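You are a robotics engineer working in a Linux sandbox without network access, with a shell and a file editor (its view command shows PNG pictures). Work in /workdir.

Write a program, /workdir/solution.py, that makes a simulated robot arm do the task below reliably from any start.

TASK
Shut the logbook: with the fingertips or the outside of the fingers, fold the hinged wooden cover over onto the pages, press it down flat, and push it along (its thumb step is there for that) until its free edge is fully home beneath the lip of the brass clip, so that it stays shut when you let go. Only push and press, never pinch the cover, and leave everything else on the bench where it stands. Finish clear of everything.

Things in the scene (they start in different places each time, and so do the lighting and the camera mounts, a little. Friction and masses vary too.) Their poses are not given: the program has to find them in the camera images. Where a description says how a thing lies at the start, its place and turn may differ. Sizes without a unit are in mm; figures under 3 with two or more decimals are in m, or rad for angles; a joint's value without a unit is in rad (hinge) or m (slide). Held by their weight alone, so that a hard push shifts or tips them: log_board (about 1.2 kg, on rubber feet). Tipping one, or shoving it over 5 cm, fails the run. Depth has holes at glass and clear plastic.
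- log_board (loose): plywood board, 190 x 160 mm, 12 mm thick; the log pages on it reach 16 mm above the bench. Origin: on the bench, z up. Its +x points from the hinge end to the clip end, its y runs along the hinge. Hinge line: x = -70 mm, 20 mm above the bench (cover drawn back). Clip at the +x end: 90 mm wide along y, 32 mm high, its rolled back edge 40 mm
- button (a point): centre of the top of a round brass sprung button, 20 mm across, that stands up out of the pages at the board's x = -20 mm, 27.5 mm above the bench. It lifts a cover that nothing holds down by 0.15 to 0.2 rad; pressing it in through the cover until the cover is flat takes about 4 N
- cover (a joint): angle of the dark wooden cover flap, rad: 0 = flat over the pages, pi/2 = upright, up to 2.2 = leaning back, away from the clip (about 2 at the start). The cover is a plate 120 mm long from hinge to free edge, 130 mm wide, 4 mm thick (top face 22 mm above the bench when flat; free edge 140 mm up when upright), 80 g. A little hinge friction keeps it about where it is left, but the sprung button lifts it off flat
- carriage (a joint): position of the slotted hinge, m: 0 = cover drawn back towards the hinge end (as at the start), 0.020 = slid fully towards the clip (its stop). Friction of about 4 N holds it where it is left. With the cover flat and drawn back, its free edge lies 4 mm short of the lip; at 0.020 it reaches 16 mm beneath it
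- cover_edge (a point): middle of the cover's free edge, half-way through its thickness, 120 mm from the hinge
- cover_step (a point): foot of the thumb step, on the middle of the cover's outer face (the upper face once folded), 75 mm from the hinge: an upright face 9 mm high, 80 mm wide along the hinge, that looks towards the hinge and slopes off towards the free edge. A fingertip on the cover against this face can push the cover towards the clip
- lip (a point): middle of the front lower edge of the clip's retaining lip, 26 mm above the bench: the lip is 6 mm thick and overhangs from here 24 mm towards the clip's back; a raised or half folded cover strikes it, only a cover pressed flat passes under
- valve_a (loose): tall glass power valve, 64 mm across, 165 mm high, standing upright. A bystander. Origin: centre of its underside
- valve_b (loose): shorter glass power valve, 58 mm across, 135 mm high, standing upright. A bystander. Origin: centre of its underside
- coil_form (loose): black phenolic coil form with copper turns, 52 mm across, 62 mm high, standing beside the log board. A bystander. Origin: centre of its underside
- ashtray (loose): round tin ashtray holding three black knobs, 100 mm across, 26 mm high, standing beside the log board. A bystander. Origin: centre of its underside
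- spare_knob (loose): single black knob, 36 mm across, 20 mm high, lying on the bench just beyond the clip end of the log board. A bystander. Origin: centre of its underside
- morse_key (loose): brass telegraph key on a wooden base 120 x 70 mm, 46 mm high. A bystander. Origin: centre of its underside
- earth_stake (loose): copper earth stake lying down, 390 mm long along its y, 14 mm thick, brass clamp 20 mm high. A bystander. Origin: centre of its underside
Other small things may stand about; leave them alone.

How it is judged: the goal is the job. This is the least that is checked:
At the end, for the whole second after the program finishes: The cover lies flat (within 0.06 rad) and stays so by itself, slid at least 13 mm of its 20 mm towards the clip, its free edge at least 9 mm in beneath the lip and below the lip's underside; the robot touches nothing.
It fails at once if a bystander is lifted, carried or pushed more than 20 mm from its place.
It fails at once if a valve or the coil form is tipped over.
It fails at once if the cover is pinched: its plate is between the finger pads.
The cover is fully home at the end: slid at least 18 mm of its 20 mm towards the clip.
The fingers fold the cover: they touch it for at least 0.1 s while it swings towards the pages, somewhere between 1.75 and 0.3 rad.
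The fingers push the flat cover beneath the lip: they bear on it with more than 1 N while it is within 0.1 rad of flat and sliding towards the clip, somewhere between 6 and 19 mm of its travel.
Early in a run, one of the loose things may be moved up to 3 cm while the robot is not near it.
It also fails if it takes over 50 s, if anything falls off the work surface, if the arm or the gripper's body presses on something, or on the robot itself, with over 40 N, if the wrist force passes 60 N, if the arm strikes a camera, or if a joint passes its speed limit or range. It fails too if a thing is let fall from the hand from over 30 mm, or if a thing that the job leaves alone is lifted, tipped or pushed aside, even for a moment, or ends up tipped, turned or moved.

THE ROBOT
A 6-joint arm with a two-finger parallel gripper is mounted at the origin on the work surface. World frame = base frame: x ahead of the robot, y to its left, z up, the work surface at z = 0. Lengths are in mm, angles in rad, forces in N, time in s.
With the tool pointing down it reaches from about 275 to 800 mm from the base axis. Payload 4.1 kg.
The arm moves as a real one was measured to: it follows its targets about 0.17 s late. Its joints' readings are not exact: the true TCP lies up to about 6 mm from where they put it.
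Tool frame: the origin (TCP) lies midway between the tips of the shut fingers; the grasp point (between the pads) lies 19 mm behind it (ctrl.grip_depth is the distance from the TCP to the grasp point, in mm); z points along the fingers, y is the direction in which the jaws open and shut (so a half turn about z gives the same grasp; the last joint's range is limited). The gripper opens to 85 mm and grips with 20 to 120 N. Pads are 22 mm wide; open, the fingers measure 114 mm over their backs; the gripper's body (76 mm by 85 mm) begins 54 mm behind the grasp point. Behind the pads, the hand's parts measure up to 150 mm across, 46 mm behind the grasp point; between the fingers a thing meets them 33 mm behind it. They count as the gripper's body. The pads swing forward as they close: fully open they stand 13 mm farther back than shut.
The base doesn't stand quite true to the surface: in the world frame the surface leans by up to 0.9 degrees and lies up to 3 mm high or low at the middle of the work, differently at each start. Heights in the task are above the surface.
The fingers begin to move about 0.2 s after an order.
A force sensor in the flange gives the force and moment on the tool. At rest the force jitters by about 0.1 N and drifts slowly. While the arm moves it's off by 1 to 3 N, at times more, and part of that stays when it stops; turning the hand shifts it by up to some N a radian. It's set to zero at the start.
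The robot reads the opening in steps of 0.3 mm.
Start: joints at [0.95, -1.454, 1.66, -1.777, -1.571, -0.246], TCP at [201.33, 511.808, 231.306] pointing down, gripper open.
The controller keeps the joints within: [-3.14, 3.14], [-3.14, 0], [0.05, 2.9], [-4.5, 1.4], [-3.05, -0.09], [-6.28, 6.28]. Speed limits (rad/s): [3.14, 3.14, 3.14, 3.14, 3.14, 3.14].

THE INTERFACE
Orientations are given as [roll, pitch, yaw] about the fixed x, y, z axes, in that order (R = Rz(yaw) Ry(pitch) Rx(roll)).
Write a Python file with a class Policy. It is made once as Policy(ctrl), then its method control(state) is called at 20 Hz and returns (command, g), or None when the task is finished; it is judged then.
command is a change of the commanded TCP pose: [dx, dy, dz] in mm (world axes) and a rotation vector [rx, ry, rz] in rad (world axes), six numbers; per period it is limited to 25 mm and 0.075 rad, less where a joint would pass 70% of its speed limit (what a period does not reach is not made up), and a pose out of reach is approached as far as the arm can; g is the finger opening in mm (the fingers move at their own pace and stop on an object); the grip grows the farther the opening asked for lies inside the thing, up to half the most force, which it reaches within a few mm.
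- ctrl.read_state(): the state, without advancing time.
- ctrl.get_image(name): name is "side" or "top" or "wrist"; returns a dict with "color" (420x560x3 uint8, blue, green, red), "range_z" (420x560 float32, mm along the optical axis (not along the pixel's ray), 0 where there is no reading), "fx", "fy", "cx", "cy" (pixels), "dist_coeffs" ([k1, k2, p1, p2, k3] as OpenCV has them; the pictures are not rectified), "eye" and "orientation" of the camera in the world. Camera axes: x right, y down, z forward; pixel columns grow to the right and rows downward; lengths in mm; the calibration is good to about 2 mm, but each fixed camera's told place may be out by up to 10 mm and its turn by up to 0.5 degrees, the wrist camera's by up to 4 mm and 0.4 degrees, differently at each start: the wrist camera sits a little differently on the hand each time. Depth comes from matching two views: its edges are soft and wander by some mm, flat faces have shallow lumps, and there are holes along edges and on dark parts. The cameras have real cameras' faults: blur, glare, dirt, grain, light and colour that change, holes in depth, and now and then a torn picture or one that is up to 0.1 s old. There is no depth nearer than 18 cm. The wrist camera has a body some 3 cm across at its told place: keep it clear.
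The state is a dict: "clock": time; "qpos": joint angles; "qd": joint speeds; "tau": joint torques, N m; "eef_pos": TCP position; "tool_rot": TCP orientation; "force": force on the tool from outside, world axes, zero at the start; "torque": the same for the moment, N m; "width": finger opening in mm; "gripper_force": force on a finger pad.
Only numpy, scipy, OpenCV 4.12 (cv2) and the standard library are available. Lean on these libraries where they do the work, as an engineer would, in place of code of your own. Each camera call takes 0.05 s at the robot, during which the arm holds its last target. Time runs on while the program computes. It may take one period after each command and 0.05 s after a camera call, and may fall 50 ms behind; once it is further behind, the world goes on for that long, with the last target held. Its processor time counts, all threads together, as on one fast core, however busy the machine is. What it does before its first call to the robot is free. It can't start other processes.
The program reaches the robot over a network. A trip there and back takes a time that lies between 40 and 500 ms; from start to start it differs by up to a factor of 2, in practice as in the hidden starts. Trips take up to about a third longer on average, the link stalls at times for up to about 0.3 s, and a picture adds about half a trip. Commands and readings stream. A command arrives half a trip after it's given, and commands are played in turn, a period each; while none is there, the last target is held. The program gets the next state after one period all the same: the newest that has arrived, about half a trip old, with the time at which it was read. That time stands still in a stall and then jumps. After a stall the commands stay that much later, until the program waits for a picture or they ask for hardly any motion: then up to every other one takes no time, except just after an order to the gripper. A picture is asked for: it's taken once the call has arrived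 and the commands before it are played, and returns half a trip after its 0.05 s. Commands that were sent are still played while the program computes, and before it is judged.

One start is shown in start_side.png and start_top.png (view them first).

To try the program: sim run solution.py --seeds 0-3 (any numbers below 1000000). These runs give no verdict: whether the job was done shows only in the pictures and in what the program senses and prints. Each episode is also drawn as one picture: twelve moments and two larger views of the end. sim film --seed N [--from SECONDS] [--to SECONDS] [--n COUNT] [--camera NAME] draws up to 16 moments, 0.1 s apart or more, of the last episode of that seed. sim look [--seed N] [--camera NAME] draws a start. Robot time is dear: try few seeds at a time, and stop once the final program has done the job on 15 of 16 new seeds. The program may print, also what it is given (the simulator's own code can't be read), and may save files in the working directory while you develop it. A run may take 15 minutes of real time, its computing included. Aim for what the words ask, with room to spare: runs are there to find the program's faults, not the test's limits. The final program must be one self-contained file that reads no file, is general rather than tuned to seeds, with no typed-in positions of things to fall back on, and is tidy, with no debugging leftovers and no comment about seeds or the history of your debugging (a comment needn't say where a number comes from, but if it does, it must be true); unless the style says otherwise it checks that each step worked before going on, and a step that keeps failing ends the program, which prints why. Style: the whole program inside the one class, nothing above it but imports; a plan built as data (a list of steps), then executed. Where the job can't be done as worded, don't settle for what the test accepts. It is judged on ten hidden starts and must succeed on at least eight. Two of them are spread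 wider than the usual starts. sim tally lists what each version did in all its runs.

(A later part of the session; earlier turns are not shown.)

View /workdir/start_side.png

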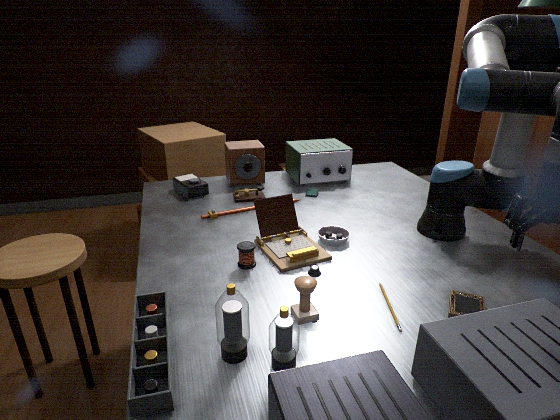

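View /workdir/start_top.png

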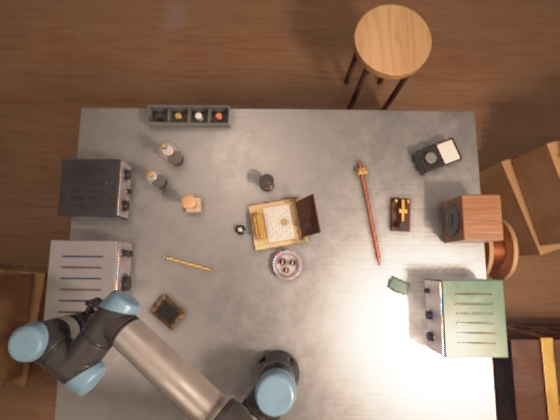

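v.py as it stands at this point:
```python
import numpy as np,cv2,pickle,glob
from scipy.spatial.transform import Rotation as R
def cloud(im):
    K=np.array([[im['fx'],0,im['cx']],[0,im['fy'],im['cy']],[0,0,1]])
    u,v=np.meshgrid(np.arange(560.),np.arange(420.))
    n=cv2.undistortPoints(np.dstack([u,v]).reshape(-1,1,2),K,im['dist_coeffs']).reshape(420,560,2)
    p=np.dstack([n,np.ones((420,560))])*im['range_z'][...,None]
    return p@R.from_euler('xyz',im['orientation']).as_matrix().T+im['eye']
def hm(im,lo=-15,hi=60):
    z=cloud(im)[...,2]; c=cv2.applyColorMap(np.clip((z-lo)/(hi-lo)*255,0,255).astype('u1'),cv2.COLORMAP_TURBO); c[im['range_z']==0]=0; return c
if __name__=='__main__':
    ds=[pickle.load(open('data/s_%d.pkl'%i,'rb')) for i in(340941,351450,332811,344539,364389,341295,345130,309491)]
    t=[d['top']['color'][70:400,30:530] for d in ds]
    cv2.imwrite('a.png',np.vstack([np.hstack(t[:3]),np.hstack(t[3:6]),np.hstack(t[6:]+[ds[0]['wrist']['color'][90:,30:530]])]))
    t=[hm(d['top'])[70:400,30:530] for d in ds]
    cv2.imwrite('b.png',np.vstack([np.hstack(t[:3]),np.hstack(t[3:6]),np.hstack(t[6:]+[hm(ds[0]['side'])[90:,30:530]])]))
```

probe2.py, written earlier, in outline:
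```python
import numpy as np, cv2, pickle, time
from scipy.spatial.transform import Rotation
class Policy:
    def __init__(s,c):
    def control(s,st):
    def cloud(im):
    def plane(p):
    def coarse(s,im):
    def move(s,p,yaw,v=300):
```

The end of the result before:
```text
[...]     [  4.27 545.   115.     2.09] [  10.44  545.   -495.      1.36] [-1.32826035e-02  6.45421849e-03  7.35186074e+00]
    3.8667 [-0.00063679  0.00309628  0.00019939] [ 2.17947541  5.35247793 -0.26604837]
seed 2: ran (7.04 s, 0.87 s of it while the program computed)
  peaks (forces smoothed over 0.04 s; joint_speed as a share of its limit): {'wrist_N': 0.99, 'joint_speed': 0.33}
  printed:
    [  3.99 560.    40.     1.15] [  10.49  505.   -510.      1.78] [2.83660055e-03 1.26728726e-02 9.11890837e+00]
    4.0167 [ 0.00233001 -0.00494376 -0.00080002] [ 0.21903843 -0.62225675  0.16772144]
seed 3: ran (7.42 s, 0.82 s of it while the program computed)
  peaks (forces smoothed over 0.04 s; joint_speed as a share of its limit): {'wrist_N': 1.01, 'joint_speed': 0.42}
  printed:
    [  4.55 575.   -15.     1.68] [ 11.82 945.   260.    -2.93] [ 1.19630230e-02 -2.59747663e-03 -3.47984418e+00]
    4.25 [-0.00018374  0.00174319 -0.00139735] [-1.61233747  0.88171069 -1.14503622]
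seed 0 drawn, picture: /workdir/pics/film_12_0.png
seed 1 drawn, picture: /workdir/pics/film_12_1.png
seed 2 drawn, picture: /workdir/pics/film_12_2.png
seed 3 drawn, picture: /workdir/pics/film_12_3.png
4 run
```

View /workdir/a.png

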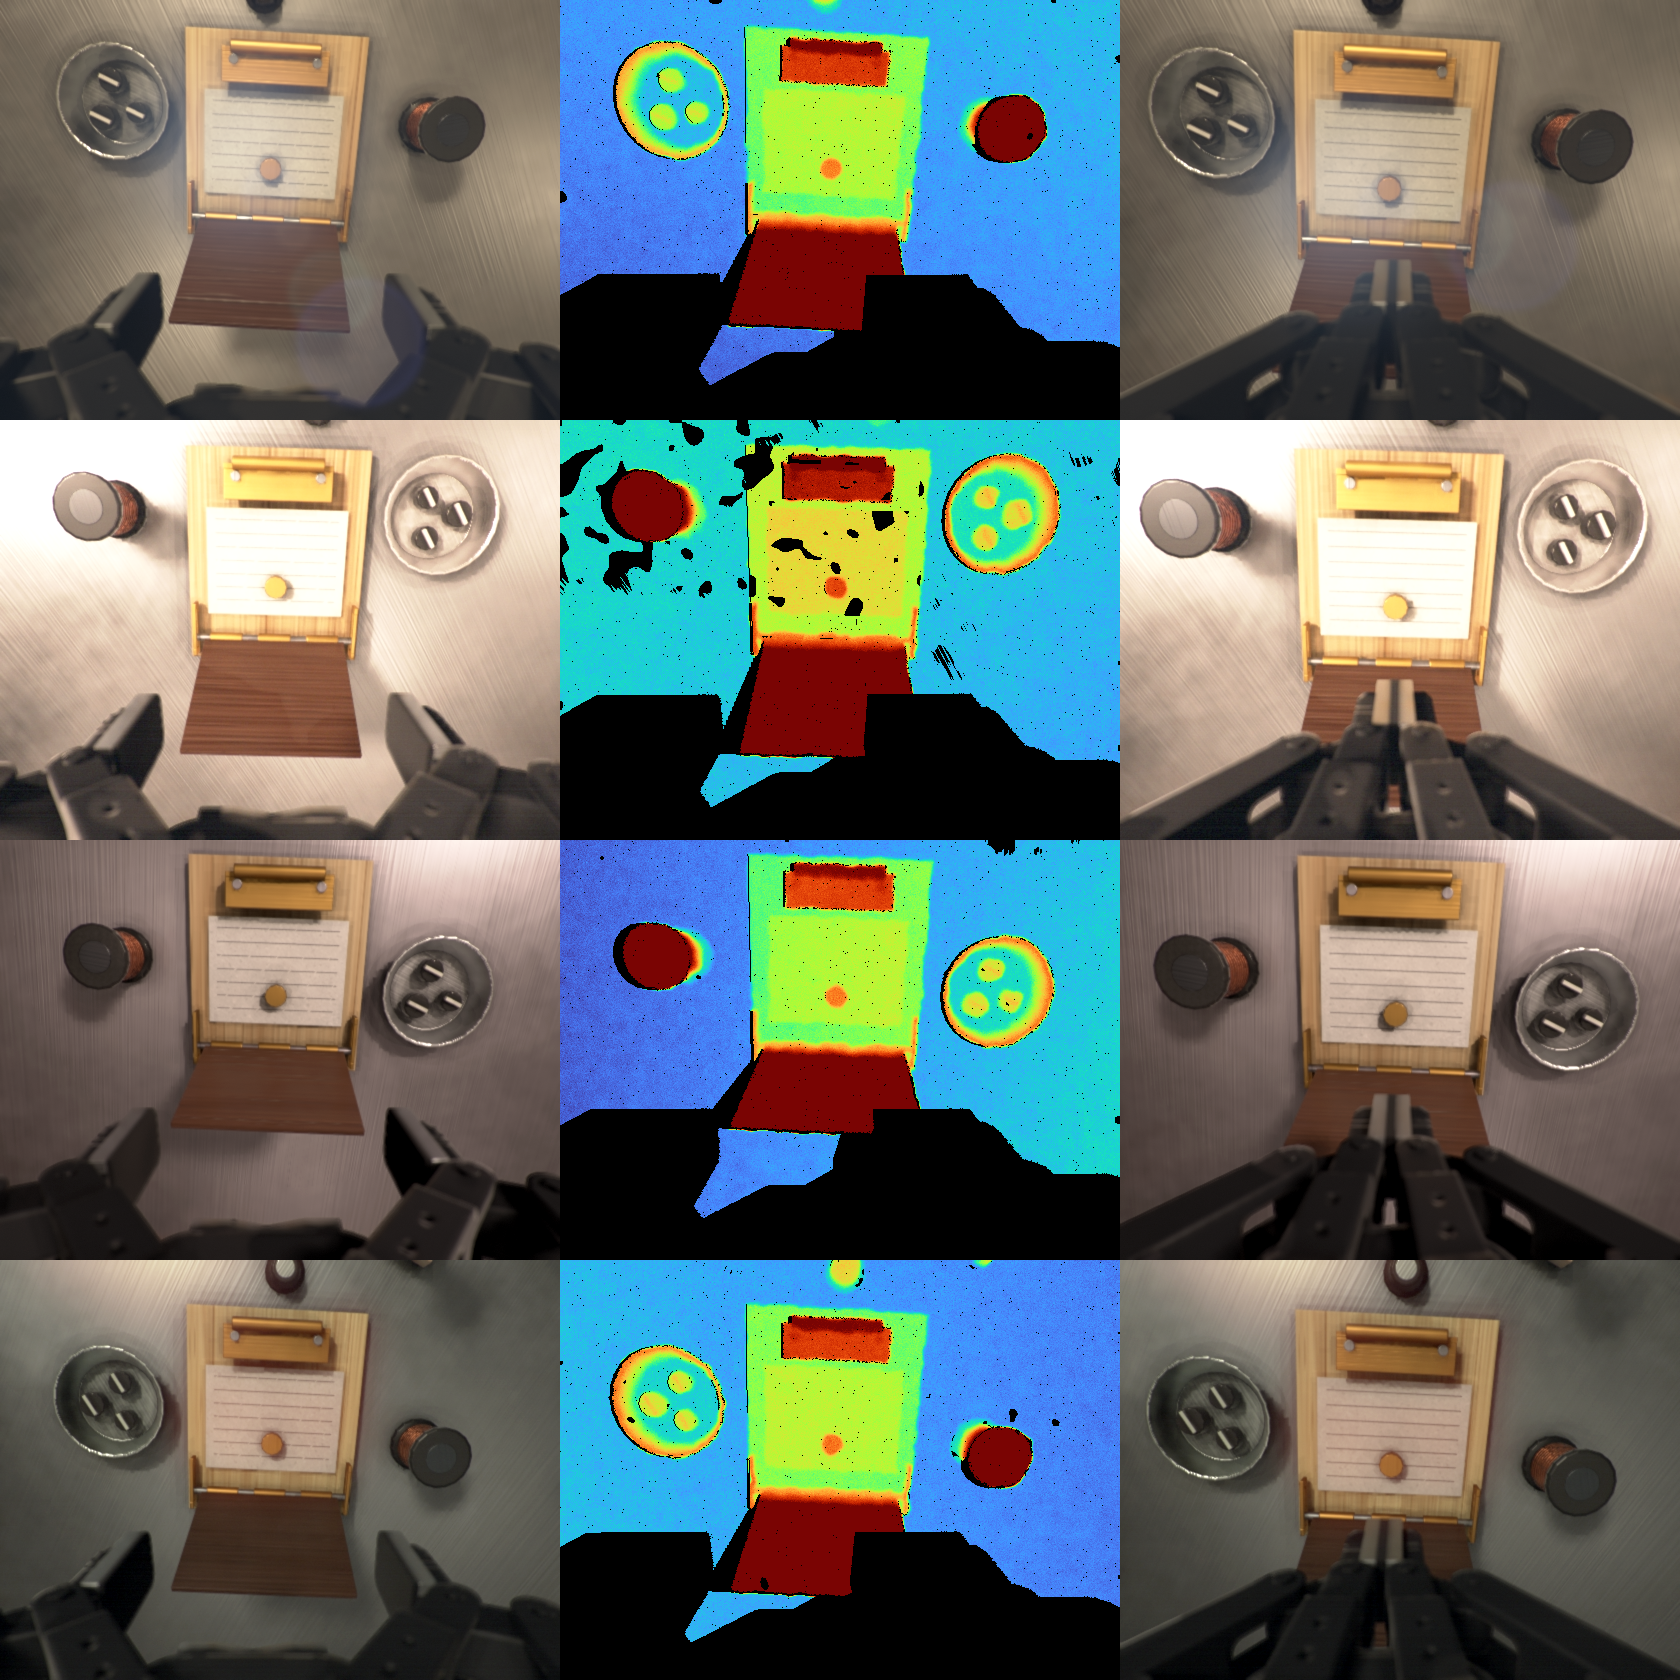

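```bash
cd /workdir; cat > f.py <<'E'
from v import *
import time
from probe2 import Policy as P
from scipy.optimize import least_squares
from scipy.special import expit
def loc(p,q):
    d=p[:,:2]-q[:2]; c,s=np.cos(q[2]),np.sin(q[2]); return d@[c,s],d@[-s,c]
def model(x,y,w):
    box=lambda a,b,h:expit((x-a)/w)*expit((b-x)/w)*expit((h-abs(y))/w)
    return 12*box(-95,95,80)+20*box(54,86,45)+4*box(-50,50,62)+11.5*expit((10-np.hypot(x+20,y))/w)
out=[]
for f in sorted(glob.glob('data/w_*')):
  d=pickle.load(open(f,'rb'))
  for i,im in enumerate(d['w']):
    t=time.process_time()
    p=P.cloud(im); q=np.array(d['c']); x,y=loc(p,q); c=P.plane(p[(abs(x)>120)|(abs(y)>100)]); h=p[:,2]-p[:,:2]@c[:2]-c[2]
    for w in(5,1):
        x,y=loc(p,q); k=np.flatnonzero((x>-45)&(x<110)&(abs(y)<92)&(h<36))[::3]
        r=least_squares(lambda q:model(*loc(p[k],q),w)-h[k],q,loss='soft_l1',f_scale=2,x_scale=[1,1,.01]); q=r.x
    print(q.round(3),(q-d['c']).round(2),c.round(4),np.mean(abs(r.fun)<3),time.process_time()-t)
    if i==0:
        x,y=loc(p,q); I=np.full((600,1100,3),255,'u1')
        for g in range(-150,120,10): cv2.line(I,((g+160)*4,0),((g+160)*4,600),(200,200,200) if g%50 else (0,0,255))
        for g in range(0,140,10): cv2.line(I,(0,580-g*4),(1100,580-g*4),(200,200,200)if g%50 else (0,0,255))
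        k=(abs(y)<30)&(x>-159)&(x<114)&(h>-4)&(h<144); I[(580-h[k]*4).astype(int),((x[k]+160)*4).astype(int)]=0; out.append(I)
cv2.imwrite('a.png',np.vstack([np.hstack(out[:2]),np.hstack(out[2:4])]))
E
python3 f.py
```

View /workdir/a.png

```text
[551.99   34.093   1.098] [-8.01 -5.91 -0.05] [ 0.0103  0.0085 -0.9657] 0.9215431698043216 0.3764054090000001
[551.817  33.938   1.094] [-8.18 -6.06 -0.06] [ 0.0102  0.0084 -0.8642] 0.9225632940740054 0.3973371250000002
[551.96   34.569   1.095] [-8.04 -5.43 -0.06] [ 0.0101  0.0088 -0.8389] 0.9171633345907205 0.6227340990000001
[551.528  34.867   1.026] [-3.47 -5.13 -0.02] [0.     0.0095 8.8004] 0.9075213335979361 0.41599315999999975
[551.84   35.822   1.027] [-3.16 -4.18 -0.02] [-1.0000e-04  9.4000e-03  8.8638e+00] 0.9135680379746836 0.4944704689999999
[551.756  35.033   1.016] [-3.24 -4.97 -0.03] [7.0000e-04 1.0000e-02 8.5137e+00] 0.9095845136921624 0.4935253620000002
[574.437 -11.764   1.642] [-0.56  3.24 -0.03] [ 1.6800e-02 -4.0000e-04 -4.7057e+00] 0.9136094674556213 0.4009199370000003
[574.332 -11.744   1.64 ] [-0.67  3.26 -0.04] [ 1.6800e-02 -3.0000e-04 -4.6892e+00] 0.9161791590493601 0.3983136949999997
[574.644 -11.385   1.64 ] [-0.36  3.61 -0.04] [ 1.7000e-02 -1.0000e-04 -4.7751e+00] 0.9137549756744803 0.5255732260000006
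[552.51   94.036   2.044] [  7.51 -20.96  -0.05] [-8.20000e-03 -5.00000e-03  1.04968e+01] 0.916936559344637 0.36933935500000015
[552.5    94.339   2.044] [  7.5  -20.66  -0.05] [-8.00000e-03 -5.30000e-03  1.03847e+01] 0.917680608365019 0.43235511299999985
[552.584  94.411   2.041] [  7.58 -20.59  -0.05] [-8.20000e-03 -5.30000e-03  1.05992e+01] 0.9120819430433771 0.5111746539999995
```

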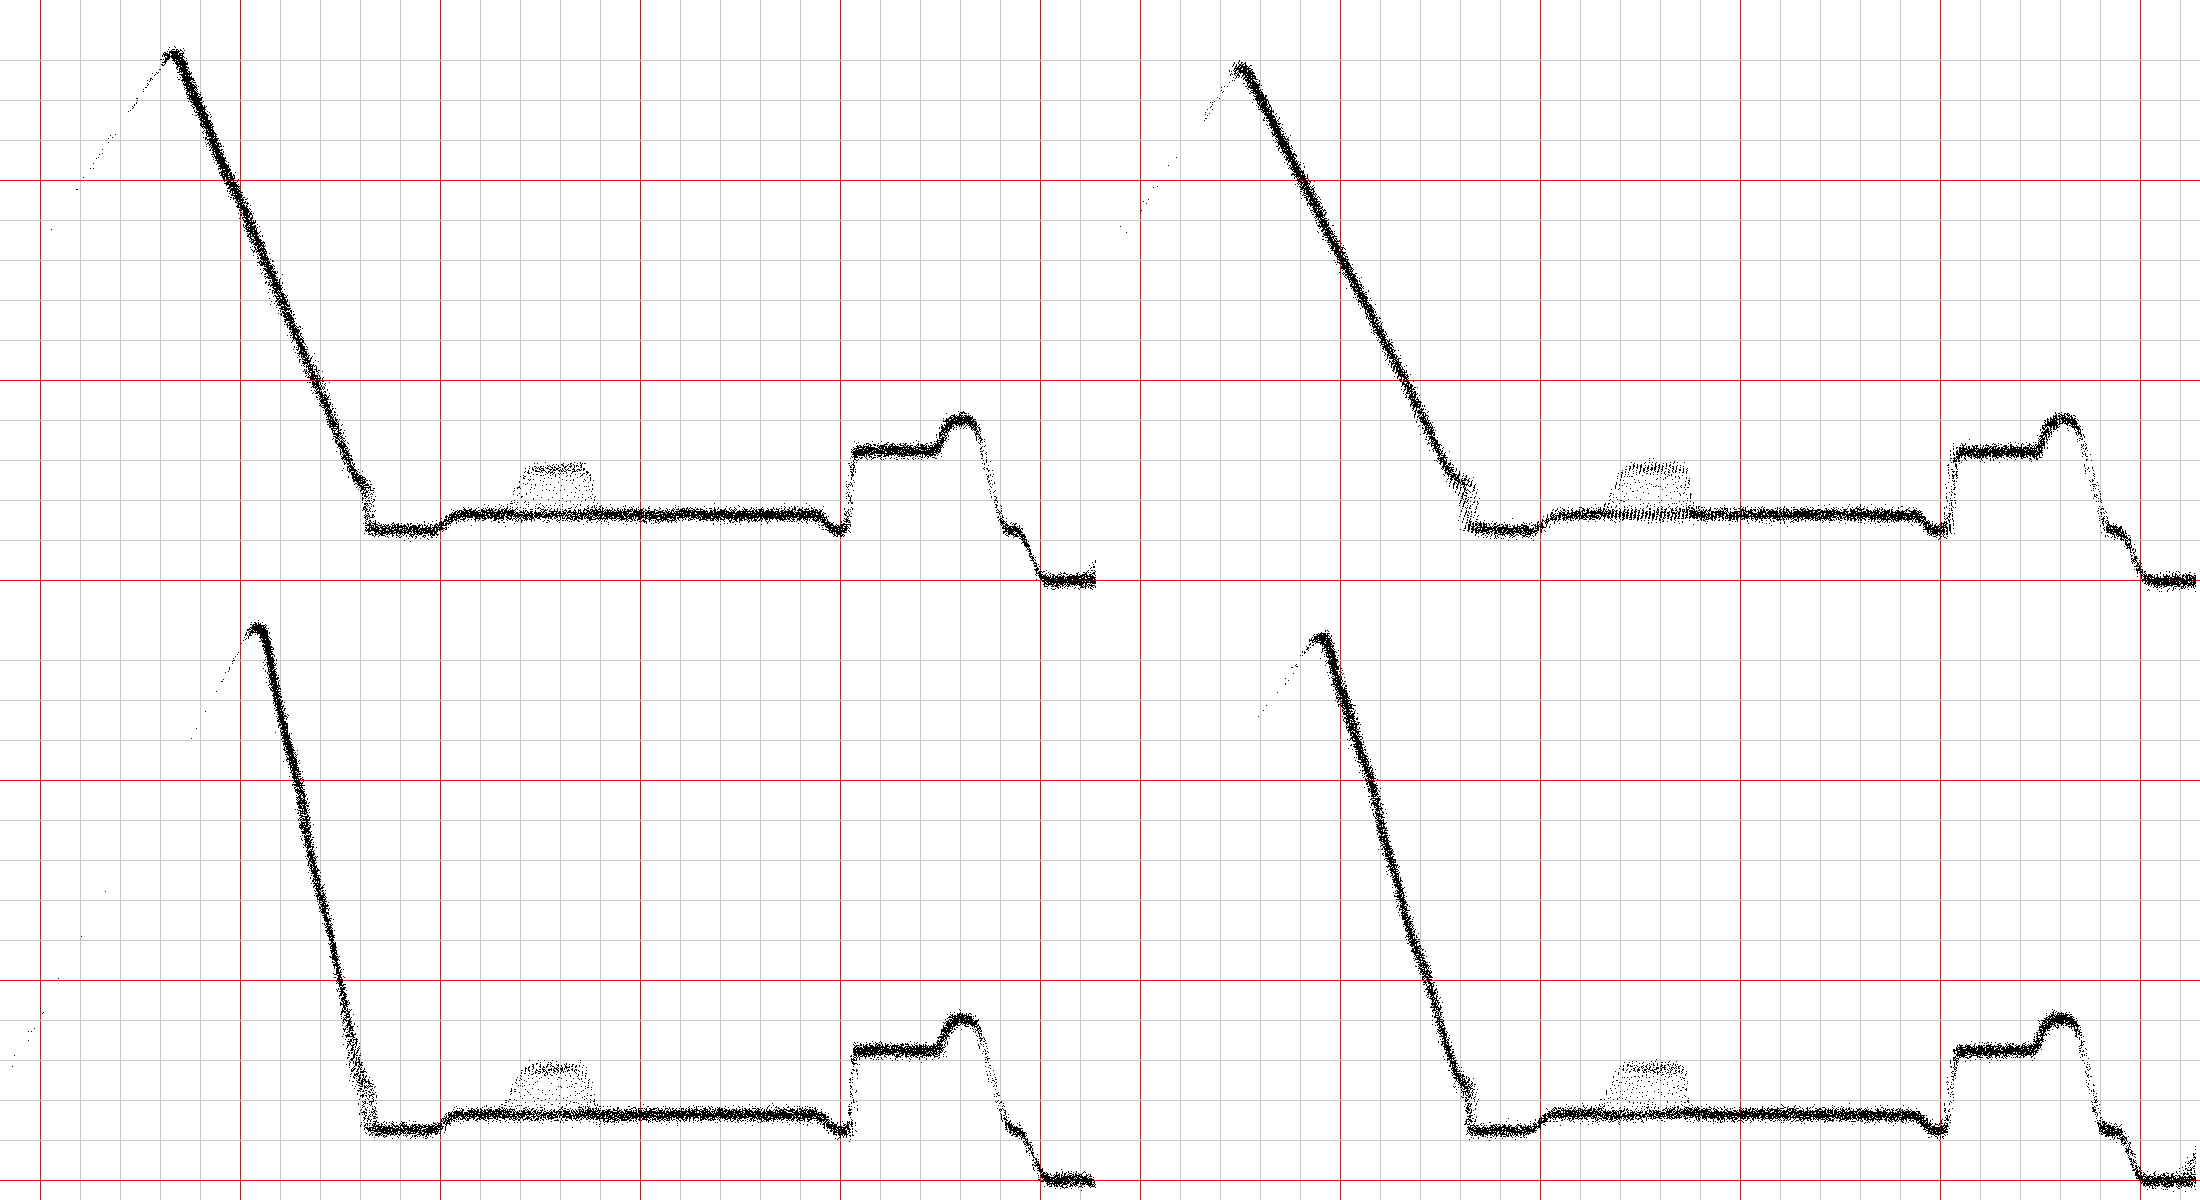

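```bash
cd /workdir; cat > solution.py <<'E'
import cv2
import numpy as np
from scipy.optimize import least_squares
from scipy.spatial.transform import Rotation
from scipy.special import expit


class Policy:
    """Shuts the logbook with the shut fingers: fold, press flat, push home.

    Lengths are in mm, angles in rad, forces in N. "Board" coordinates have x from
    the hinge to the clip, y along the hinge and z up from the bench. The hand points
    down with its x along the board's x, so it pushes with the edges of both pads.
    """

    PERIOD = 0.05
    OPEN, SHUT = 85.0, 0.0
    PAD_HALF = 11.0

    HINGE_X, HINGE_Z = -70.0, 20.0
    COVER_LENGTH, COVER_TOP = 120.0, 22.0
    STEP_X = HINGE_X + 75.0
    LIP_X = 54.0
    TRAVEL = 20.0

    HIGH_VIEW = (-35.0, 0.0, 230.0)
    LOW_VIEW = (-75.0, 0.0, 140.0)

    def __init__(self, ctrl):
        self.ctrl = ctrl
        self.state = ctrl.read_state()
        self.target = np.array(self.state["eef_pos"], float)
        self.yaw = float(self.state["tool_rot"][2])
        self.opening = self.OPEN
        self.runner = self.execute()

    def control(self, state):
        self.state = state
        return next(self.runner, None)

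    def execute(self):
        self.survey()
        yield from self.move(self.HIGH_VIEW, 350, self.pose[2])
        yield from self.settle()
        self.look()
        self.opening = self.SHUT
        back = self.HINGE_X + self.COVER_LENGTH * np.cos(self.angle) - 40
        yield from self.move((back, 0, 170), 250, self.pose[2])
        arc = [(self.HINGE_X + 104 * np.cos(a) - 2 * np.sin(a) - self.PAD_HALF, 0,
                self.HINGE_Z + 104 * np.sin(a) + 2 * np.cos(a)) for a in np.linspace(self.angle, 0.25, 40)]
        yield from self.move((back, 0, arc[0][2]), 150)
        yield from self.settle()
        yield from self.move(arc, 70)
        yield from self.settle()
        yield from self.move(self.LOW_VIEW, 150)
        yield from self.settle()
        self.look()
        yield from self.move((-16, 0, 50), 150)
        yield from self.settle()
        for _ in range(6): yield self.command(self.target)
        f0 = self.state['force'].copy(); self.zero = f0
        while (self.state['force'] - f0)[2] < 10 and self.to_board(self.target)[2] > 10:
            yield self.command(self.target - self.axes[:, 2] * (0.5 if self.to_board(self.target)[2] > 34 else 0.15))
        for _ in range(10): yield self.command(self.target)
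        while -(self.state['force'] - f0) @ self.axes[:, 0] < 25 and self.to_board(self.target)[0] < 19:
            fz = (self.state['force'] - f0)[2]
            yield self.command(self.target + self.axes @ [0.3, 0, np.clip((fz - 9) * 0.003, -.05, .05)])
        for _ in range(10): yield self.command(self.target)
        yield from self.move(self.to_board(self.target) + (-2, 0, 20), 40)
        yield from self.move(self.LOW_VIEW, 150)
        yield from self.settle()
        self.look()

    # ---------------------------------------------------------------- motion

    def command(self, target, yaw=None):
        yaw = self.yaw if yaw is None else yaw
        change = np.r_[target - self.target, 0.0, 0.0, yaw - self.yaw]
        self.target, self.yaw = target, yaw
        return change, self.opening

    def move(self, path, speed, yaw=None):
        """Eases along board points at the given mean speed, turning to yaw meanwhile."""
        points = np.vstack([self.target, self.to_world(path)])
        along = np.r_[0, np.cumsum(np.linalg.norm(np.diff(points, axis=0), axis=1))]
        first_yaw = self.yaw
        turn = 0.0 if yaw is None else (yaw - first_yaw + np.pi) % (2 * np.pi) - np.pi
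        count = int(max(along[-1] / speed, abs(turn) / 0.8, 0.3) / self.PERIOD) + 1
        for share in (1 - np.cos(np.pi * np.arange(1, count + 1) / count)) / 2:
            target = np.array([np.interp(share * along[-1], along, p) for p in points.T])
            yield self.command(target, first_yaw + share * turn)

    def settle(self):
        for _ in range(40):
            yield self.command(self.target)
            if np.linalg.norm(self.state["eef_pos"] - self.target) < 0.3:
                return

    # ---------------------------------------------------------------- vision

    def set_board(self, pose, bench):
        self.pose = np.array(pose, float)
        self.origin = np.r_[pose[:2], bench @ np.r_[pose[:2], 1]]
        up = np.r_[-bench[:2], 1]
        side = np.cross(up, [np.cos(pose[2]), np.sin(pose[2]), 0])
        axes = np.c_[np.cross(side, up), side, up]
        self.axes = axes / np.linalg.norm(axes, axis=0)

    def to_world(self, points):
        return np.asarray(points, float) @ self.axes.T + self.origin

    def to_board(self, points):
        return (points - self.origin) @ self.axes

    def cloud(self, camera):
        image = self.ctrl.get_image(camera)
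        matrix = np.array([[image["fx"], 0, image["cx"]], [0, image["fy"], image["cy"]], [0, 0, 1]])
        rows, cols = np.nonzero(image["range_z"] > 0)
        pixels = np.c_[cols, rows].astype(np.float32)[:, None]
        rays = cv2.undistortPoints(pixels, matrix, np.asarray(image["dist_coeffs"]))[:, 0]
        points = np.c_[rays, np.ones(len(rays))] * image["range_z"][rows, cols, None]
        return points @ Rotation.from_euler("xyz", image["orientation"]).as_matrix().T + image["eye"]

    @staticmethod
    def fit_bench(points):
        points = points[::11]
        points = points[abs(points[:, 2]) < 35]
        design, z = np.c_[points[:, :2], np.ones(len(points))], points[:, 2]
        bench = np.array([0, 0, np.percentile(z, 35)])
        for tolerance in (12, 8, 6, 4, 4):
            near = abs(z - design @ bench) < tolerance
            bench = np.linalg.lstsq(design[near], z[near], rcond=None)[0]
        return bench

    @staticmethod
    def flat_coordinates(xy, pose):
        cos, sin = np.cos(pose[2]), np.sin(pose[2])
        offset = xy - pose[:2]
        return offset @ [cos, sin], offset @ [-sin, cos]

    def board_height(self, x, y, blur):
        def slab(start, end, half_width):
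            return expit(np.minimum(np.minimum(x - start, end - x), half_width - abs(y)) / blur)
        button = expit((10 - np.hypot(x + 20, y)) / blur)
        return 12 * slab(-95, 95, 80) + 4 * slab(-47, 47, 62) + 20 * slab(self.LIP_X, 88, 45) + 11.5 * button

    def survey(self):
        cell, corner, shape = 6.0, np.array([100.0, -800.0]), (142, 267)
        points = self.cloud("top")
        index = np.round((points[:, :2] - corner) / cell).astype(int)
        inside = ((index >= 0) & (index < shape)).all(axis=1)
        points, index = points[inside], np.ravel_multi_index(index[inside].T, shape)
        bench = self.fit_bench(points)
        heights = np.clip(points[:, 2] - points[:, :2] @ bench[:2] - bench[2], -30, 60)
        total, count = (cv2.GaussianBlur(np.bincount(index, w, np.prod(shape)).reshape(shape), (0, 0), 0.6)
                        for w in (heights, np.ones_like(heights)))
        seen = np.float32(count > 0.2)
        relief = np.float32(seen * total / np.maximum(count, 1e-6))
        def correlate(image, kernel):
            return cv2.filter2D(image, -1, np.float32(kernel), borderType=cv2.BORDER_CONSTANT)
        grid = np.moveaxis(np.mgrid[-26:27, -26:27], 0, -1) * cell
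        matches = []
        for yaw in np.radians(np.arange(-180, 180, 6)):
            x, y = self.flat_coordinates(grid, np.array([0, 0, yaw]))
            cover = (abs(x + 96) < 9) & (abs(y) < 60)
            model = np.where(cover, 60, self.board_height(x, y, 2))
            mask = cover | ((abs(y) < 100) & (x < 115) & (x > np.where(abs(y) > 85, -120, -65)))
            error = 225 + (correlate(relief ** 2, mask) - 2 * correlate(relief, mask * model)
                           + correlate(seen, mask * (model ** 2 - 225))) / mask.sum()
            best = np.unravel_index(error.argmin(), shape)
            matches.append((np.sqrt(error[best]), *(corner + cell * np.array(best)), yaw))
        error, *pose = min(matches)
        print(error, pose)
        self.set_board(pose, bench)

    def look(self):
        points = self.cloud("wrist")
        x, y, _ = self.to_board(points).T
        bench = self.fit_bench(points[(abs(x) > 115) | (abs(y) > 100)])
        xy = points[:, :2]
        height = points[:, 2] - xy @ bench[:2] - bench[2]
        pose = self.pose
        for blur, far in ((5, 110), (1, 74)):
            x, y = self.flat_coordinates(xy, pose)
            use = np.flatnonzero((x > -40) & (x < far) & (abs(y) < 92) & (height < 36))[::7]
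            fit = least_squares(lambda p: self.board_height(*self.flat_coordinates(xy[use], p), blur) - height[use],
                                pose, loss="soft_l1", f_scale=2, x_scale=[1, 1, 0.01], ftol=1e-4)
            pose = fit.x
        print(pose, bench)
        if not hasattr(self, 'angle'): self.set_board(pose, bench)
        x, y, z = self.to_board(points).T
        r = np.hypot(x - self.HINGE_X, z - self.HINGE_Z)
        k = (abs(y) < 60) & (r > 60) & (r < 110) & (z > 19)
        self.angle = np.median(np.arctan2(z[k] - self.HINGE_Z, x[k] - self.HINGE_X))
        print('angle', self.angle)
E
cat > tail.txt <<'E'


import pickle
Base=Policy
class Spy:
    def __init__(s,c): s.c=c; s.ims=[]
    def read_state(s): return s.c.read_state()
    def get_image(s,n):
        im=s.c.get_image(n); s.ims.append((n,im)); return im
class Policy(Base):
    def __init__(s,c):
        s.log=[]; Base.__init__(s,Spy(c))
    def control(s,st):
        r=Base.control(s,st)
        if getattr(s,'axes',None) is not None:
            s.log.append(np.r_[st['clock'],s.to_board(s.target),s.to_board(st['eef_pos']),(st['force']-getattr(s,'zero',0))@s.axes,st['width']])
        if r is None:
            n='data/r_%d.pkl'%(s.ctrl.ims[0][1]['eye'][0]*1000); print(n)
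            pickle.dump(dict(log=np.array(s.log),ims=s.ctrl.ims,origin=s.origin,axes=s.axes,pose=s.pose),open(n,'wb'))
        return r
E
cat solution.py tail.txt > dev.py; sim run dev.py --seeds 0; python3 -c "
import pickle,numpy as np
np.set_printoptions(suppress=True,precision=2,linewidth=150,threshold=99999)
L=pickle.load(open('data/r_340941.pkl','rb'))['log'];print(L[60::3][:,[0,1,3,4,6,7,8,9,10]])"
```

```text
seed 0: ran (37.56 s, 0.47 s of it while the program computed)
  peaks (forces smoothed over 0.04 s; joint_speed as a share of its limit): {'wrist_N': 19.29, 'joint_speed': 0.35}
  printed:
    2.9331252925677145 [np.float64(556.0), np.float64(40.0), np.float64(1.0471975511965976)]
    [550.93387882  33.98347518   1.0246902 ] [-1.27129553e-04  9.42667705e-03  8.85894939e+00]
    angle 2.00818599533479
    [547.79009284  28.15331718   1.00291221] [2.81409871e-03 1.21731035e-02 7.41666898e+00]
    angle 0.26608764843105553
    [542.32664097  18.83033285   1.02351919] [2.68063998e-03 1.19172130e-02 7.49234111e+00]
    angle 0.03509114662135058
    data/r_340941.pkl
seed 0 drawn, picture: /workdir/pics/film_13_0.png
1 run
[[   3.58  -35.    230.    -29.02  229.79    0.43   -1.03   -0.42   84.86]
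 [   3.73  -35.    230.    -29.02  229.79    0.71   -0.85   -0.7    84.86]
 [   3.88  -35.    230.    -29.02  229.79    0.51   -0.88   -0.5    84.86]
 [   4.03  -35.    230.    -29.02  229.79    0.58   -0.59   -0.41   84.86]
 [   4.18  -35.    230.    -29.02  229.79    0.52   -0.8    -0.71   84.86]
 [   4.33  -28.87  225.1   -20.88  225.87    0.6    -0.76   -0.47   84.86]
 [   4.62  -60.15  212.04  -21.25  225.74    0.57   -0.44   -0.35   84.86]
 [   4.77 -111.08  190.77  -32.95  220.92    0.97   -0.47    0.61   79.56]
 [   4.92 -151.84  173.76  -69.34  205.83    2.06   -1.62    0.53   58.66]
 [   5.07 -160.83  167.84 -115.36  186.61   -0.88   -1.37   -1.68   35.57]
 [   5.22 -160.83  141.68 -145.31  173.7    -0.84   -1.89    0.38   11.86]
 [   5.37 -160.83  115.52 -153.39  160.09    0.23   -0.72    1.77    0.  ]
 [   5.52 -160.83  113.36 -154.82  134.04   -0.88   -1.08    0.5     0.  ]
 [   5.67 -160.83  113.36 -155.09  117.48    0.75   -1.91    0.      0.  ]
 [   5.82 -160.83  113.36 -155.12  113.9     0.93   -0.81   -0.12    0.  ]
 [   5.97 -160.83  113.36 -155.12  113.29    0.4    -1.27    0.21    0.  ]
 [   6.12 -160.83  113.36 -155.12  113.2     0.79   -1.01   -0.28    0.  ]
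 [   6.27 -160.83  113.36 -155.12  113.18    0.57   -1.24   -0.21    0.  ]
 [   6.42 -160.83  113.36 -155.12  113.18    0.92   -1.04   -0.36    0.  ]
 [   6.57 -160.83  113.36 -155.12  113.18    0.62   -1.15   -0.4     0.  ]
 [   6.72 -160.83  113.36 -155.12  113.18    0.5    -0.87   -0.21    0.  ]
 [   6.87 -160.83  113.36 -155.12  113.18    0.75   -0.94   -0.31    0.  ]
 [   7.02 -160.83  113.36 -155.12  113.18    0.82   -0.91   -0.22    0.  ]
 [   7.17 -160.83  113.36 -155.12  113.18    0.84   -0.98   -0.12    0.  ]
 [   7.32 -160.83  113.36 -155.12  113.18    0.71   -1.     -0.23    0.  ]
 [   7.47 -160.69  113.36 -155.12  113.18    0.59   -1.18   -0.13    0.  ]
 [   7.62 -158.61  113.36 -155.09  113.18    0.89   -0.99   -0.04    0.  ]
 [   7.77 -154.08  113.36 -154.35  113.18    1.02   -1.21   -0.4     0.  ]
 [   7.92 -147.21  113.36 -151.61  113.18    1.25   -0.75   -0.07    0.  ]
 [   8.07 -138.15  113.36 -146.54  113.18    0.29   -0.69   -0.07    0.  ]
 [   8.22 -127.11  113.36 -139.19  113.18   -0.27   -0.25    0.27    0.  ]
 [   8.37 -115.32  118.17 -129.78  113.24   -2.01   -1.46    0.63    0.  ]
 [   8.52 -101.65  121.93 -118.77  115.08   -1.02   -0.66    0.35    0.  ]
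 [   8.67  -86.49  123.87 -106.37  118.94   -1.     -0.87   -1.11    0.  ]
 [   8.82  -70.48  123.46  -92.37  122.      0.     -0.07   -1.31    0.  ]
 [   8.97  -54.34  120.53  -77.08  123.37   -1.74   -1.19    0.13    0.  ]
 [   9.12  -38.88  115.08  -61.12  122.38   -0.99   -1.12    0.11    0.  ]
 [   9.27  -24.77  107.49  -45.21  118.89    0.29   -1.43    0.71    0.  ]
 [   9.42  -12.55   98.32  -30.12  113.     -0.78   -1.39    0.16    0.  ]
 [   9.56   -2.54   88.28  -17.19  105.58    0.05   -1.13    0.15    0.  ]
 [   9.72    5.22   78.16   -6.3    97.25   -0.4    -0.94   -0.39    0.  ]
 [   9.87   10.9    68.7     2.94   87.91   -0.     -0.62   -0.23    0.  ]
 [  10.02   14.79   60.52   10.57   78.01    0.09    0.16   -0.62    0.  ]
 [  10.16   17.24   54.1    16.     69.17    1.03   -0.84   -0.05    0.  ]
 [  10.32   18.63   49.79   20.21   60.6    -0.23   -1.23    0.26    0.  ]
 [  10.47   19.23   47.8    22.73   54.27    1.52   -1.12   -0.19    0.  ]
 [  10.62   19.27   47.67   24.17   50.01    0.29   -1.09    0.41    0.  ]
 [  10.77   19.27   47.67   24.79   48.02    0.27   -0.62    0.67    0.  ]
 [  10.92   19.27   47.67   24.95   47.57    0.5    -0.86    0.64    0.  ]
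 [  11.06   19.27   47.67   24.98   47.5     0.22   -1.11    0.43    0.  ]
 [  11.22   19.27   47.67   24.98   47.49    0.42   -0.45   -0.05    0.  ]
 [  11.36   19.27   47.67   24.98   47.48    0.36   -0.53    0.37    0.  ]
 [  11.52   19.27   47.67   24.98   47.48    0.37   -0.66    0.53    0.  ]
 [  11.67   19.27   47.67   24.98   47.48    0.04   -0.66    0.48    0.  ]
 [  11.82   19.27   47.67   24.98   47.48    0.33   -0.97    0.05    0.  ]
 [  11.97   19.27   47.67   24.98   47.48    0.5    -0.53    0.35    0.  ]
 [  12.12   19.27   47.67   24.98   47.48    0.56   -0.89    0.22    0.  ]
 [  12.27   19.27   47.67   24.98   47.48   -0.09   -0.86    0.39    0.  ]
 [  12.42   19.27   47.67   24.98   47.48    0.29   -0.66    0.04    0.  ]
 [  12.57   18.56   48.37   24.98   47.48    0.51   -0.75    0.19    0.  ]
 [  12.72    8.24   58.47   24.96   47.5     0.6    -0.61   -0.02    0.  ]
 [  12.87  -11.74   78.04   22.59   49.68    0.59   -0.95   -0.56    0.  ]
 [  13.02  -36.05  101.85   11.82   60.21    0.54   -2.21   -1.71    0.  ]
 [  13.17  -58.16  123.51   -7.4    79.19    0.27    0.14    0.06    0.  ]
 [  13.32  -72.16  137.22  -30.46  101.92    0.07   -0.93    0.19    0.  ]
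 [  13.47  -75.    140.    -51.29  122.39   -0.14   -0.2     0.25    0.  ]
 [  13.62  -75.    140.    -64.31  135.16   -0.09   -0.84   -0.71    0.  ]
 [  13.77  -75.    140.    -68.39  139.04    0.86   -1.29   -0.44    0.  ]
 [  13.92  -75.    140.    -69.14  139.7     0.83   -0.56   -0.29    0.  ]
 [  14.07  -75.    140.    -69.27  139.79    1.06   -0.42   -0.24    0.  ]
 [  14.22  -75.    140.    -69.29  139.81    0.89   -0.46   -0.12    0.  ]
 [  14.37  -75.    140.    -69.29  139.81    0.97   -0.23   -0.08    0.  ]
 [  14.52  -75.    140.    -69.29  139.81    0.93   -0.24   -0.27    0.  ]
 [  14.67  -75.    140.    -69.29  139.82    0.84   -0.57   -0.01    0.  ]
 [  14.82  -75.    140.    -69.29  139.81    0.88   -0.47   -0.32    0.  ]
 [  14.97  -75.    140.    -69.29  139.81    0.85   -0.48   -0.06    0.  ]
 [  15.12  -75.    140.    -69.3   139.82    0.91   -0.54   -0.34    0.  ]
 [  15.27  -75.    140.    -69.29  139.81    0.92   -0.62   -0.1     0.  ]
 [  15.42  -75.    140.    -69.29  139.81    0.6    -0.1    -0.25    0.  ]
 [  15.73  -69.37  131.41  -69.28  139.81    0.91   -0.47   -0.13    0.  ]
 [  15.88  -54.62  108.91  -67.6   137.38    0.45   -0.67    0.45    0.  ]
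 [  16.03  -36.38   81.09  -59.18  124.64    0.19   -1.95    0.97    0.  ]
 [  16.18  -21.63   58.59  -44.95  102.92    0.02   -1.19    0.39    0.  ]
 [  16.33  -16.     50.    -27.32   75.93    0.57   -0.88    0.19    0.  ]
 [  16.48  -16.     50.    -15.47   57.51    1.18   -1.2    -1.28    0.  ]
 [  16.63  -16.     50.    -11.28   51.17    0.53   -0.31   -0.39    0.  ]
 [  16.78  -16.     50.    -10.46   50.03    0.17   -0.5    -0.51    0.  ]
 [  16.93  -16.     50.    -10.32   49.84    0.3    -1.02   -0.27    0.  ]
 [  17.08  -16.     50.    -10.3    49.82    0.3    -0.96   -0.2     0.  ]
 [  17.23  -16.     50.    -10.29   49.81   -0.1    -0.91   -0.03    0.  ]
 [  17.38  -16.     50.    -10.29   49.81    0.29   -1.12   -0.18    0.  ]
 [  17.53  -16.     50.    -10.29   49.81    0.22   -0.93   -0.61    0.  ]
 [  17.68  -16.     50.    -10.29   49.82    0.15   -0.59   -0.36    0.  ]
 [  17.83  -16.     50.    -10.29   49.81    0.17   -0.62   -0.59    0.  ]
 [  17.98  -16.     50.    -10.29   49.81    0.2    -0.78   -0.53    0.  ]
 [  18.13  -16.     50.    -10.29   49.81    0.25   -0.82   -0.11    0.  ]
 [  18.28  -16.     50.    -10.29   49.81    0.38   -1.04   -0.61    0.  ]
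 [  18.43  -16.     50.    -10.29   49.81    0.1    -0.8    -0.33    0.  ]
 [  18.58  -16.     50.    -10.29   49.81    0.05   -1.01   -0.28    0.  ]
 [  18.73  -16.     49.    -10.29   49.81    0.33   -0.1     0.04    0.  ]
 [  18.88  -16.     47.5   -10.29   49.68    0.05   -0.68    0.11    0.  ]
 [  19.03  -16.     46.    -10.29   48.63   -0.17   -0.72   -0.05    0.  ]
 [  19.18  -16.     44.5   -10.29   47.21   -0.02    0.03    0.31    0.  ]
 [  19.33  -16.     43.    -10.29   45.72   -0.17    0.34   -0.49    0.  ]
 [  19.48  -16.     41.5   -10.29   44.22    0.34   -0.01   -0.17    0.  ]
 [  19.63  -16.     40.    -10.29   42.72    1.38   -0.22    0.7     0.  ]
 [  19.78  -16.     38.5   -10.3    41.22    0.82   -0.48    0.91    0.  ]
 [  19.93  -16.     37.    -10.29   39.72    0.55    0.04    0.35    0.  ]
 [  20.08  -16.     35.5   -10.29   38.22    0.95    0.34    0.37    0.  ]
 [  20.23  -16.     34.    -10.3    36.72    0.15   -0.18    0.12    0.  ]
 [  20.38  -16.     33.55  -10.29   35.22   -0.15   -0.65    0.31    0.  ]
 [  20.53  -16.     33.1   -10.18   34.11    1.5    -0.85    1.77   -0.  ]
 [  20.68  -16.     32.65  -10.13   33.51    1.71   -0.88    1.82   -0.  ]
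 [  20.83  -16.     32.2   -10.13   33.04    1.59   -0.44    2.68   -0.  ]
 [  20.98  -16.     31.75  -10.12   32.59    1.37   -0.22    2.29   -0.  ]
 [  21.13  -16.     31.3   -10.12   32.15    1.68   -0.21    1.95   -0.  ]
 [  21.28  -16.     30.85  -10.11   31.7     2.18    0.25    2.54   -0.  ]
 [  21.43  -16.     30.4   -10.11   31.26    2.07    0.09    2.33   -0.  ]
 [  21.58  -16.     29.95  -10.1    30.81    2.13    0.13    1.87   -0.  ]
 [  21.73  -16.     29.5   -10.1    30.36    2.44    0.01    1.68   -0.  ]
 [  21.88  -16.     29.05  -10.09   29.92    2.21   -0.09    2.73   -0.  ]
 [  22.03  -16.     28.6   -10.09   29.47    2.47    0.08    2.58   -0.  ]
 [  22.18  -16.     28.15  -10.09   29.02    2.31    0.01    2.06   -0.  ]
 [  22.33  -16.     27.7   -10.09   28.57    2.49    0.02    2.28   -0.  ]
 [  22.48  -16.     27.25  -10.08   28.13    2.16   -0.03    2.47   -0.  ]
 [  22.63  -16.     26.8   -10.07   27.68    2.33   -0.16    1.97   -0.  ]
 [  22.78  -16.     26.35  -10.07   27.23    2.29   -0.52    1.81   -0.  ]
 [  22.93  -16.     25.9   -10.06   26.79    2.73    0.11    2.14   -0.  ]
 [  23.08  -16.     25.45  -10.06   26.34    1.92   -0.43    2.46   -0.  ]
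 [  23.23  -16.     25.    -10.05   25.89    2.1    -0.08    2.7    -0.  ]
 [  23.38  -16.     24.55  -10.04   25.45    2.26   -0.14    2.29   -0.  ]
 [  23.53  -16.     24.1   -10.04   25.      2.55    0.12    2.43   -0.  ]
 [  23.68  -16.     23.65  -10.04   24.55    1.77    0.1     2.92   -0.  ]
 [  23.83  -16.     23.2   -10.04   24.1     1.94   -0.53    2.36   -0.  ]
 [  23.98  -16.     22.75  -10.03   23.66    1.88   -0.19    2.17   -0.  ]
 [  24.06  -16.     22.3   -10.02   23.43    2.18   -0.44    1.58   -0.  ]
 [  24.06  -16.     21.85  -10.02   23.43    2.18   -0.44    1.58   -0.  ]
 [  24.43  -16.     21.4   -10.01   22.64    2.24   -1.27    2.39   -0.  ]
 [  24.58  -16.     20.95  -10.01   22.34    2.65   -0.73    2.57   -0.  ]
 [  24.73  -16.     20.5   -10.     21.92    2.28    0.25    2.75   -0.  ]
 [  24.88  -16.     20.05  -10.     21.47    2.67    0.17    2.79   -0.  ]
 [  25.03  -16.     19.6    -9.99   21.03    2.85   -0.2     2.47   -0.  ]
 [  25.18  -16.     19.15   -9.98   20.59    2.72   -0.1     2.22   -0.  ]
 [  25.33  -16.     18.7    -9.95   20.14    3.09    0.18    2.39   -0.  ]
 [  25.48  -16.     18.25   -9.92   19.78    3.22    0.44    4.5    -0.  ]
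 [  25.63  -16.     17.8    -9.89   19.47    2.14    1.51    8.34   -0.  ]
 [  25.78  -16.     17.65   -9.87   19.19    2.15    2.59   11.96   -0.  ]
 [  25.93  -16.     17.65   -9.84   18.9     1.1     3.35   15.17   -0.  ]
 [  26.08  -16.     17.65   -9.82   18.64    0.88    4.76   18.32   -0.  ]
 [  26.23  -15.7    17.68   -9.82   18.56    0.37    4.69   19.06   -0.  ]
 [  26.38  -14.8    17.77   -9.79   18.55   -0.47    5.14   18.88   -0.  ]
 [  26.53  -13.9    17.86   -9.62   18.54   -4.64    4.59   19.27   -0.  ]
 [  26.68  -13.     17.95   -8.93   18.58   -5.17    4.74   17.94   -0.  ]
 [  26.83  -12.1    18.02   -8.06   18.62   -5.46    3.89   17.28   -0.  ]
 [  26.92  -11.2    18.09   -7.57   18.65   -5.47    3.85   16.48   -0.  ]
 [  27.13  -10.3    18.15   -6.44   18.71   -4.99    3.35   15.58   -0.  ]
 [  27.28   -9.4    18.21   -6.13   18.72   -4.57    3.33   15.23   -0.  ]
 [  27.43   -8.5    18.27   -5.45   18.76   -4.49    2.95   15.42   -0.  ]
 [  27.58   -7.6    18.32   -4.6    18.79   -4.58    3.31   15.16   -0.  ]
 [  27.73   -6.7    18.37   -3.72   18.83   -4.88    3.41   14.21   -0.  ]
 [  27.88   -5.8    18.42   -2.83   18.87   -4.93    3.71   13.79   -0.  ]
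 [  28.03   -4.9    18.46   -1.94   18.9    -5.07    3.51   14.24   -0.  ]
 [  28.18   -4.     18.5    -1.04   18.93   -5.08    3.11   13.04    0.  ]
 [  28.33   -3.1    18.53   -0.15   18.96   -4.81    2.67   13.04    0.  ]
 [  28.42   -2.2    18.57    0.34   18.97   -4.87    2.98   13.22    0.  ]
 [  28.42   -1.3    18.61    0.34   18.97   -4.87    2.98   13.22    0.  ]
 [  28.78   -0.4    18.64    2.44   19.03   -4.19    2.28   12.25    0.  ]
 [  28.93    0.5    18.66    3.17   19.05   -4.57    2.15   11.94    0.  ]
 [  29.08    1.4    18.69    4.02   19.07   -4.95    2.13   11.83    0.  ]
 [  29.23    2.3    18.71    4.91   19.08   -5.25    1.83   11.1     0.  ]
 [  29.38    3.2    18.73    5.81   19.11   -5.27    1.6    10.79    0.  ]
 [  29.53    4.1    18.74    6.71   19.12   -4.9     2.35   10.37    0.  ]
 [  29.68    5.     18.75    7.6    19.14   -4.79    1.65   10.04    0.  ]
 [  29.83    5.9    18.77    8.49   19.15   -4.51    1.96   10.24    0.  ]
 [  29.98    6.8    18.78    9.4    19.16   -4.2     1.61   10.73    0.  ]
 [  30.13    7.7    18.79   10.3    19.17   -4.84    1.74   10.61    0.  ]
 [  30.15    8.6    18.81   10.39   19.16   -4.95    1.55   10.86    0.  ]
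 [  30.43    9.5    18.83   11.61   19.15   -9.82   -0.03   10.91    0.  ]
 [  30.58   10.4    18.84   12.51   19.17   -9.78   -0.14   10.47    0.  ]
 [  30.73   11.3    18.86   13.41   19.18   -9.4     0.17   10.8     0.  ]
 [  30.88   12.2    18.87   14.31   19.19   -9.71   -0.05   11.13    0.  ]
 [  31.03   13.1    18.89   15.21   19.21   -9.96   -0.24   10.38    0.  ]
 [  31.18   14.     18.9    16.1    19.22   -9.33   -0.48   10.3    -0.  ]
 [  31.33   14.9    18.91   17.02   19.24   -9.15   -0.77   10.09   -0.  ]
 [  31.48   15.8    18.91   17.93   19.24   -8.43   -0.17    9.99   -0.  ]
 [  31.62   16.7    18.92   18.77   19.25   -9.51    0.06   10.13   -0.  ]
 [  31.78   17.6    18.93   19.72   19.25   -9.12   -0.33    9.71   -0.  ]
 [  31.93   18.5    18.93   20.62   19.27   -9.19   -0.55    9.62   -0.  ]
 [  32.08   19.1    18.94   21.53   19.27   -8.95   -0.58    9.69   -0.  ]
 [  32.23   19.1    18.94   22.42   19.27   -9.08   -0.21    9.47   -0.  ]
 [  32.38   19.1    18.94   23.33   19.27   -8.93   -0.14    9.61   -0.  ]
 [  32.53   19.1    18.94   23.95   19.28   -9.17   -0.3     9.02   -0.  ]
 [  32.68   18.75   22.39   24.1    19.28   -9.69   -0.36    9.61   -0.  ]
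 [  32.83   17.96   30.36   24.18   19.84   -4.31   -0.66    3.58   -0.  ]
 [  32.98   17.26   37.35   24.24   23.83    0.14   -0.09    0.4     0.  ]
 [  33.13   16.47   39.63   23.58   31.13    1.21   -0.37   -1.08    0.  ]
 [  33.28    7.39   49.59   23.02   36.78    1.11   -0.2    -0.44    0.  ]
 [  33.43  -10.45   69.17   20.14   41.27    0.67   -0.5     0.05    0.  ]
 [  33.58  -32.75   93.64    9.62   53.03    0.61   -0.17   -0.81    0.  ]
 [  33.73  -54.14  117.11   -8.3    72.87    0.67    0.58   -0.56    0.  ]
 [  33.88  -69.45  133.91  -29.73   96.53   -0.38   -1.1    -0.      0.  ]
 [  34.03  -75.    140.    -49.59  118.4    -0.26   -0.36    0.87    0.  ]
 [  34.18  -75.    140.    -63.09  133.24    0.01    0.07    0.03    0.  ]
 [  34.33  -75.    140.    -68.1   138.65    0.54   -0.65   -0.57    0.  ]
 [  34.48  -75.    140.    -69.09  139.63    0.44   -0.88    0.03    0.  ]
 [  34.63  -75.    140.    -69.26  139.79    0.46   -0.6     0.28    0.  ]
 [  34.78  -75.    140.    -69.29  139.81    0.58   -0.87    0.34    0.  ]
 [  34.93  -75.    140.    -69.29  139.82    0.81   -0.72    0.29    0.  ]
 [  35.08  -75.    140.    -69.29  139.82    0.31   -0.76    0.45    0.  ]
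 [  35.23  -75.    140.    -69.29  139.82    0.84   -0.71    0.56    0.  ]
 [  35.38  -75.    140.    -69.29  139.82    0.5    -0.75    0.55    0.  ]
 [  35.53  -75.    140.    -69.29  139.82    0.3    -0.77    0.33    0.  ]
 [  35.67  -75.    140.    -69.29  139.82    0.34   -0.86    0.39    0.  ]
 [  35.83  -75.    140.    -69.29  139.82    0.56   -0.61    0.3     0.  ]
 [  35.98  -75.    140.    -69.29  139.82    0.56   -0.64    0.42    0.  ]]
```

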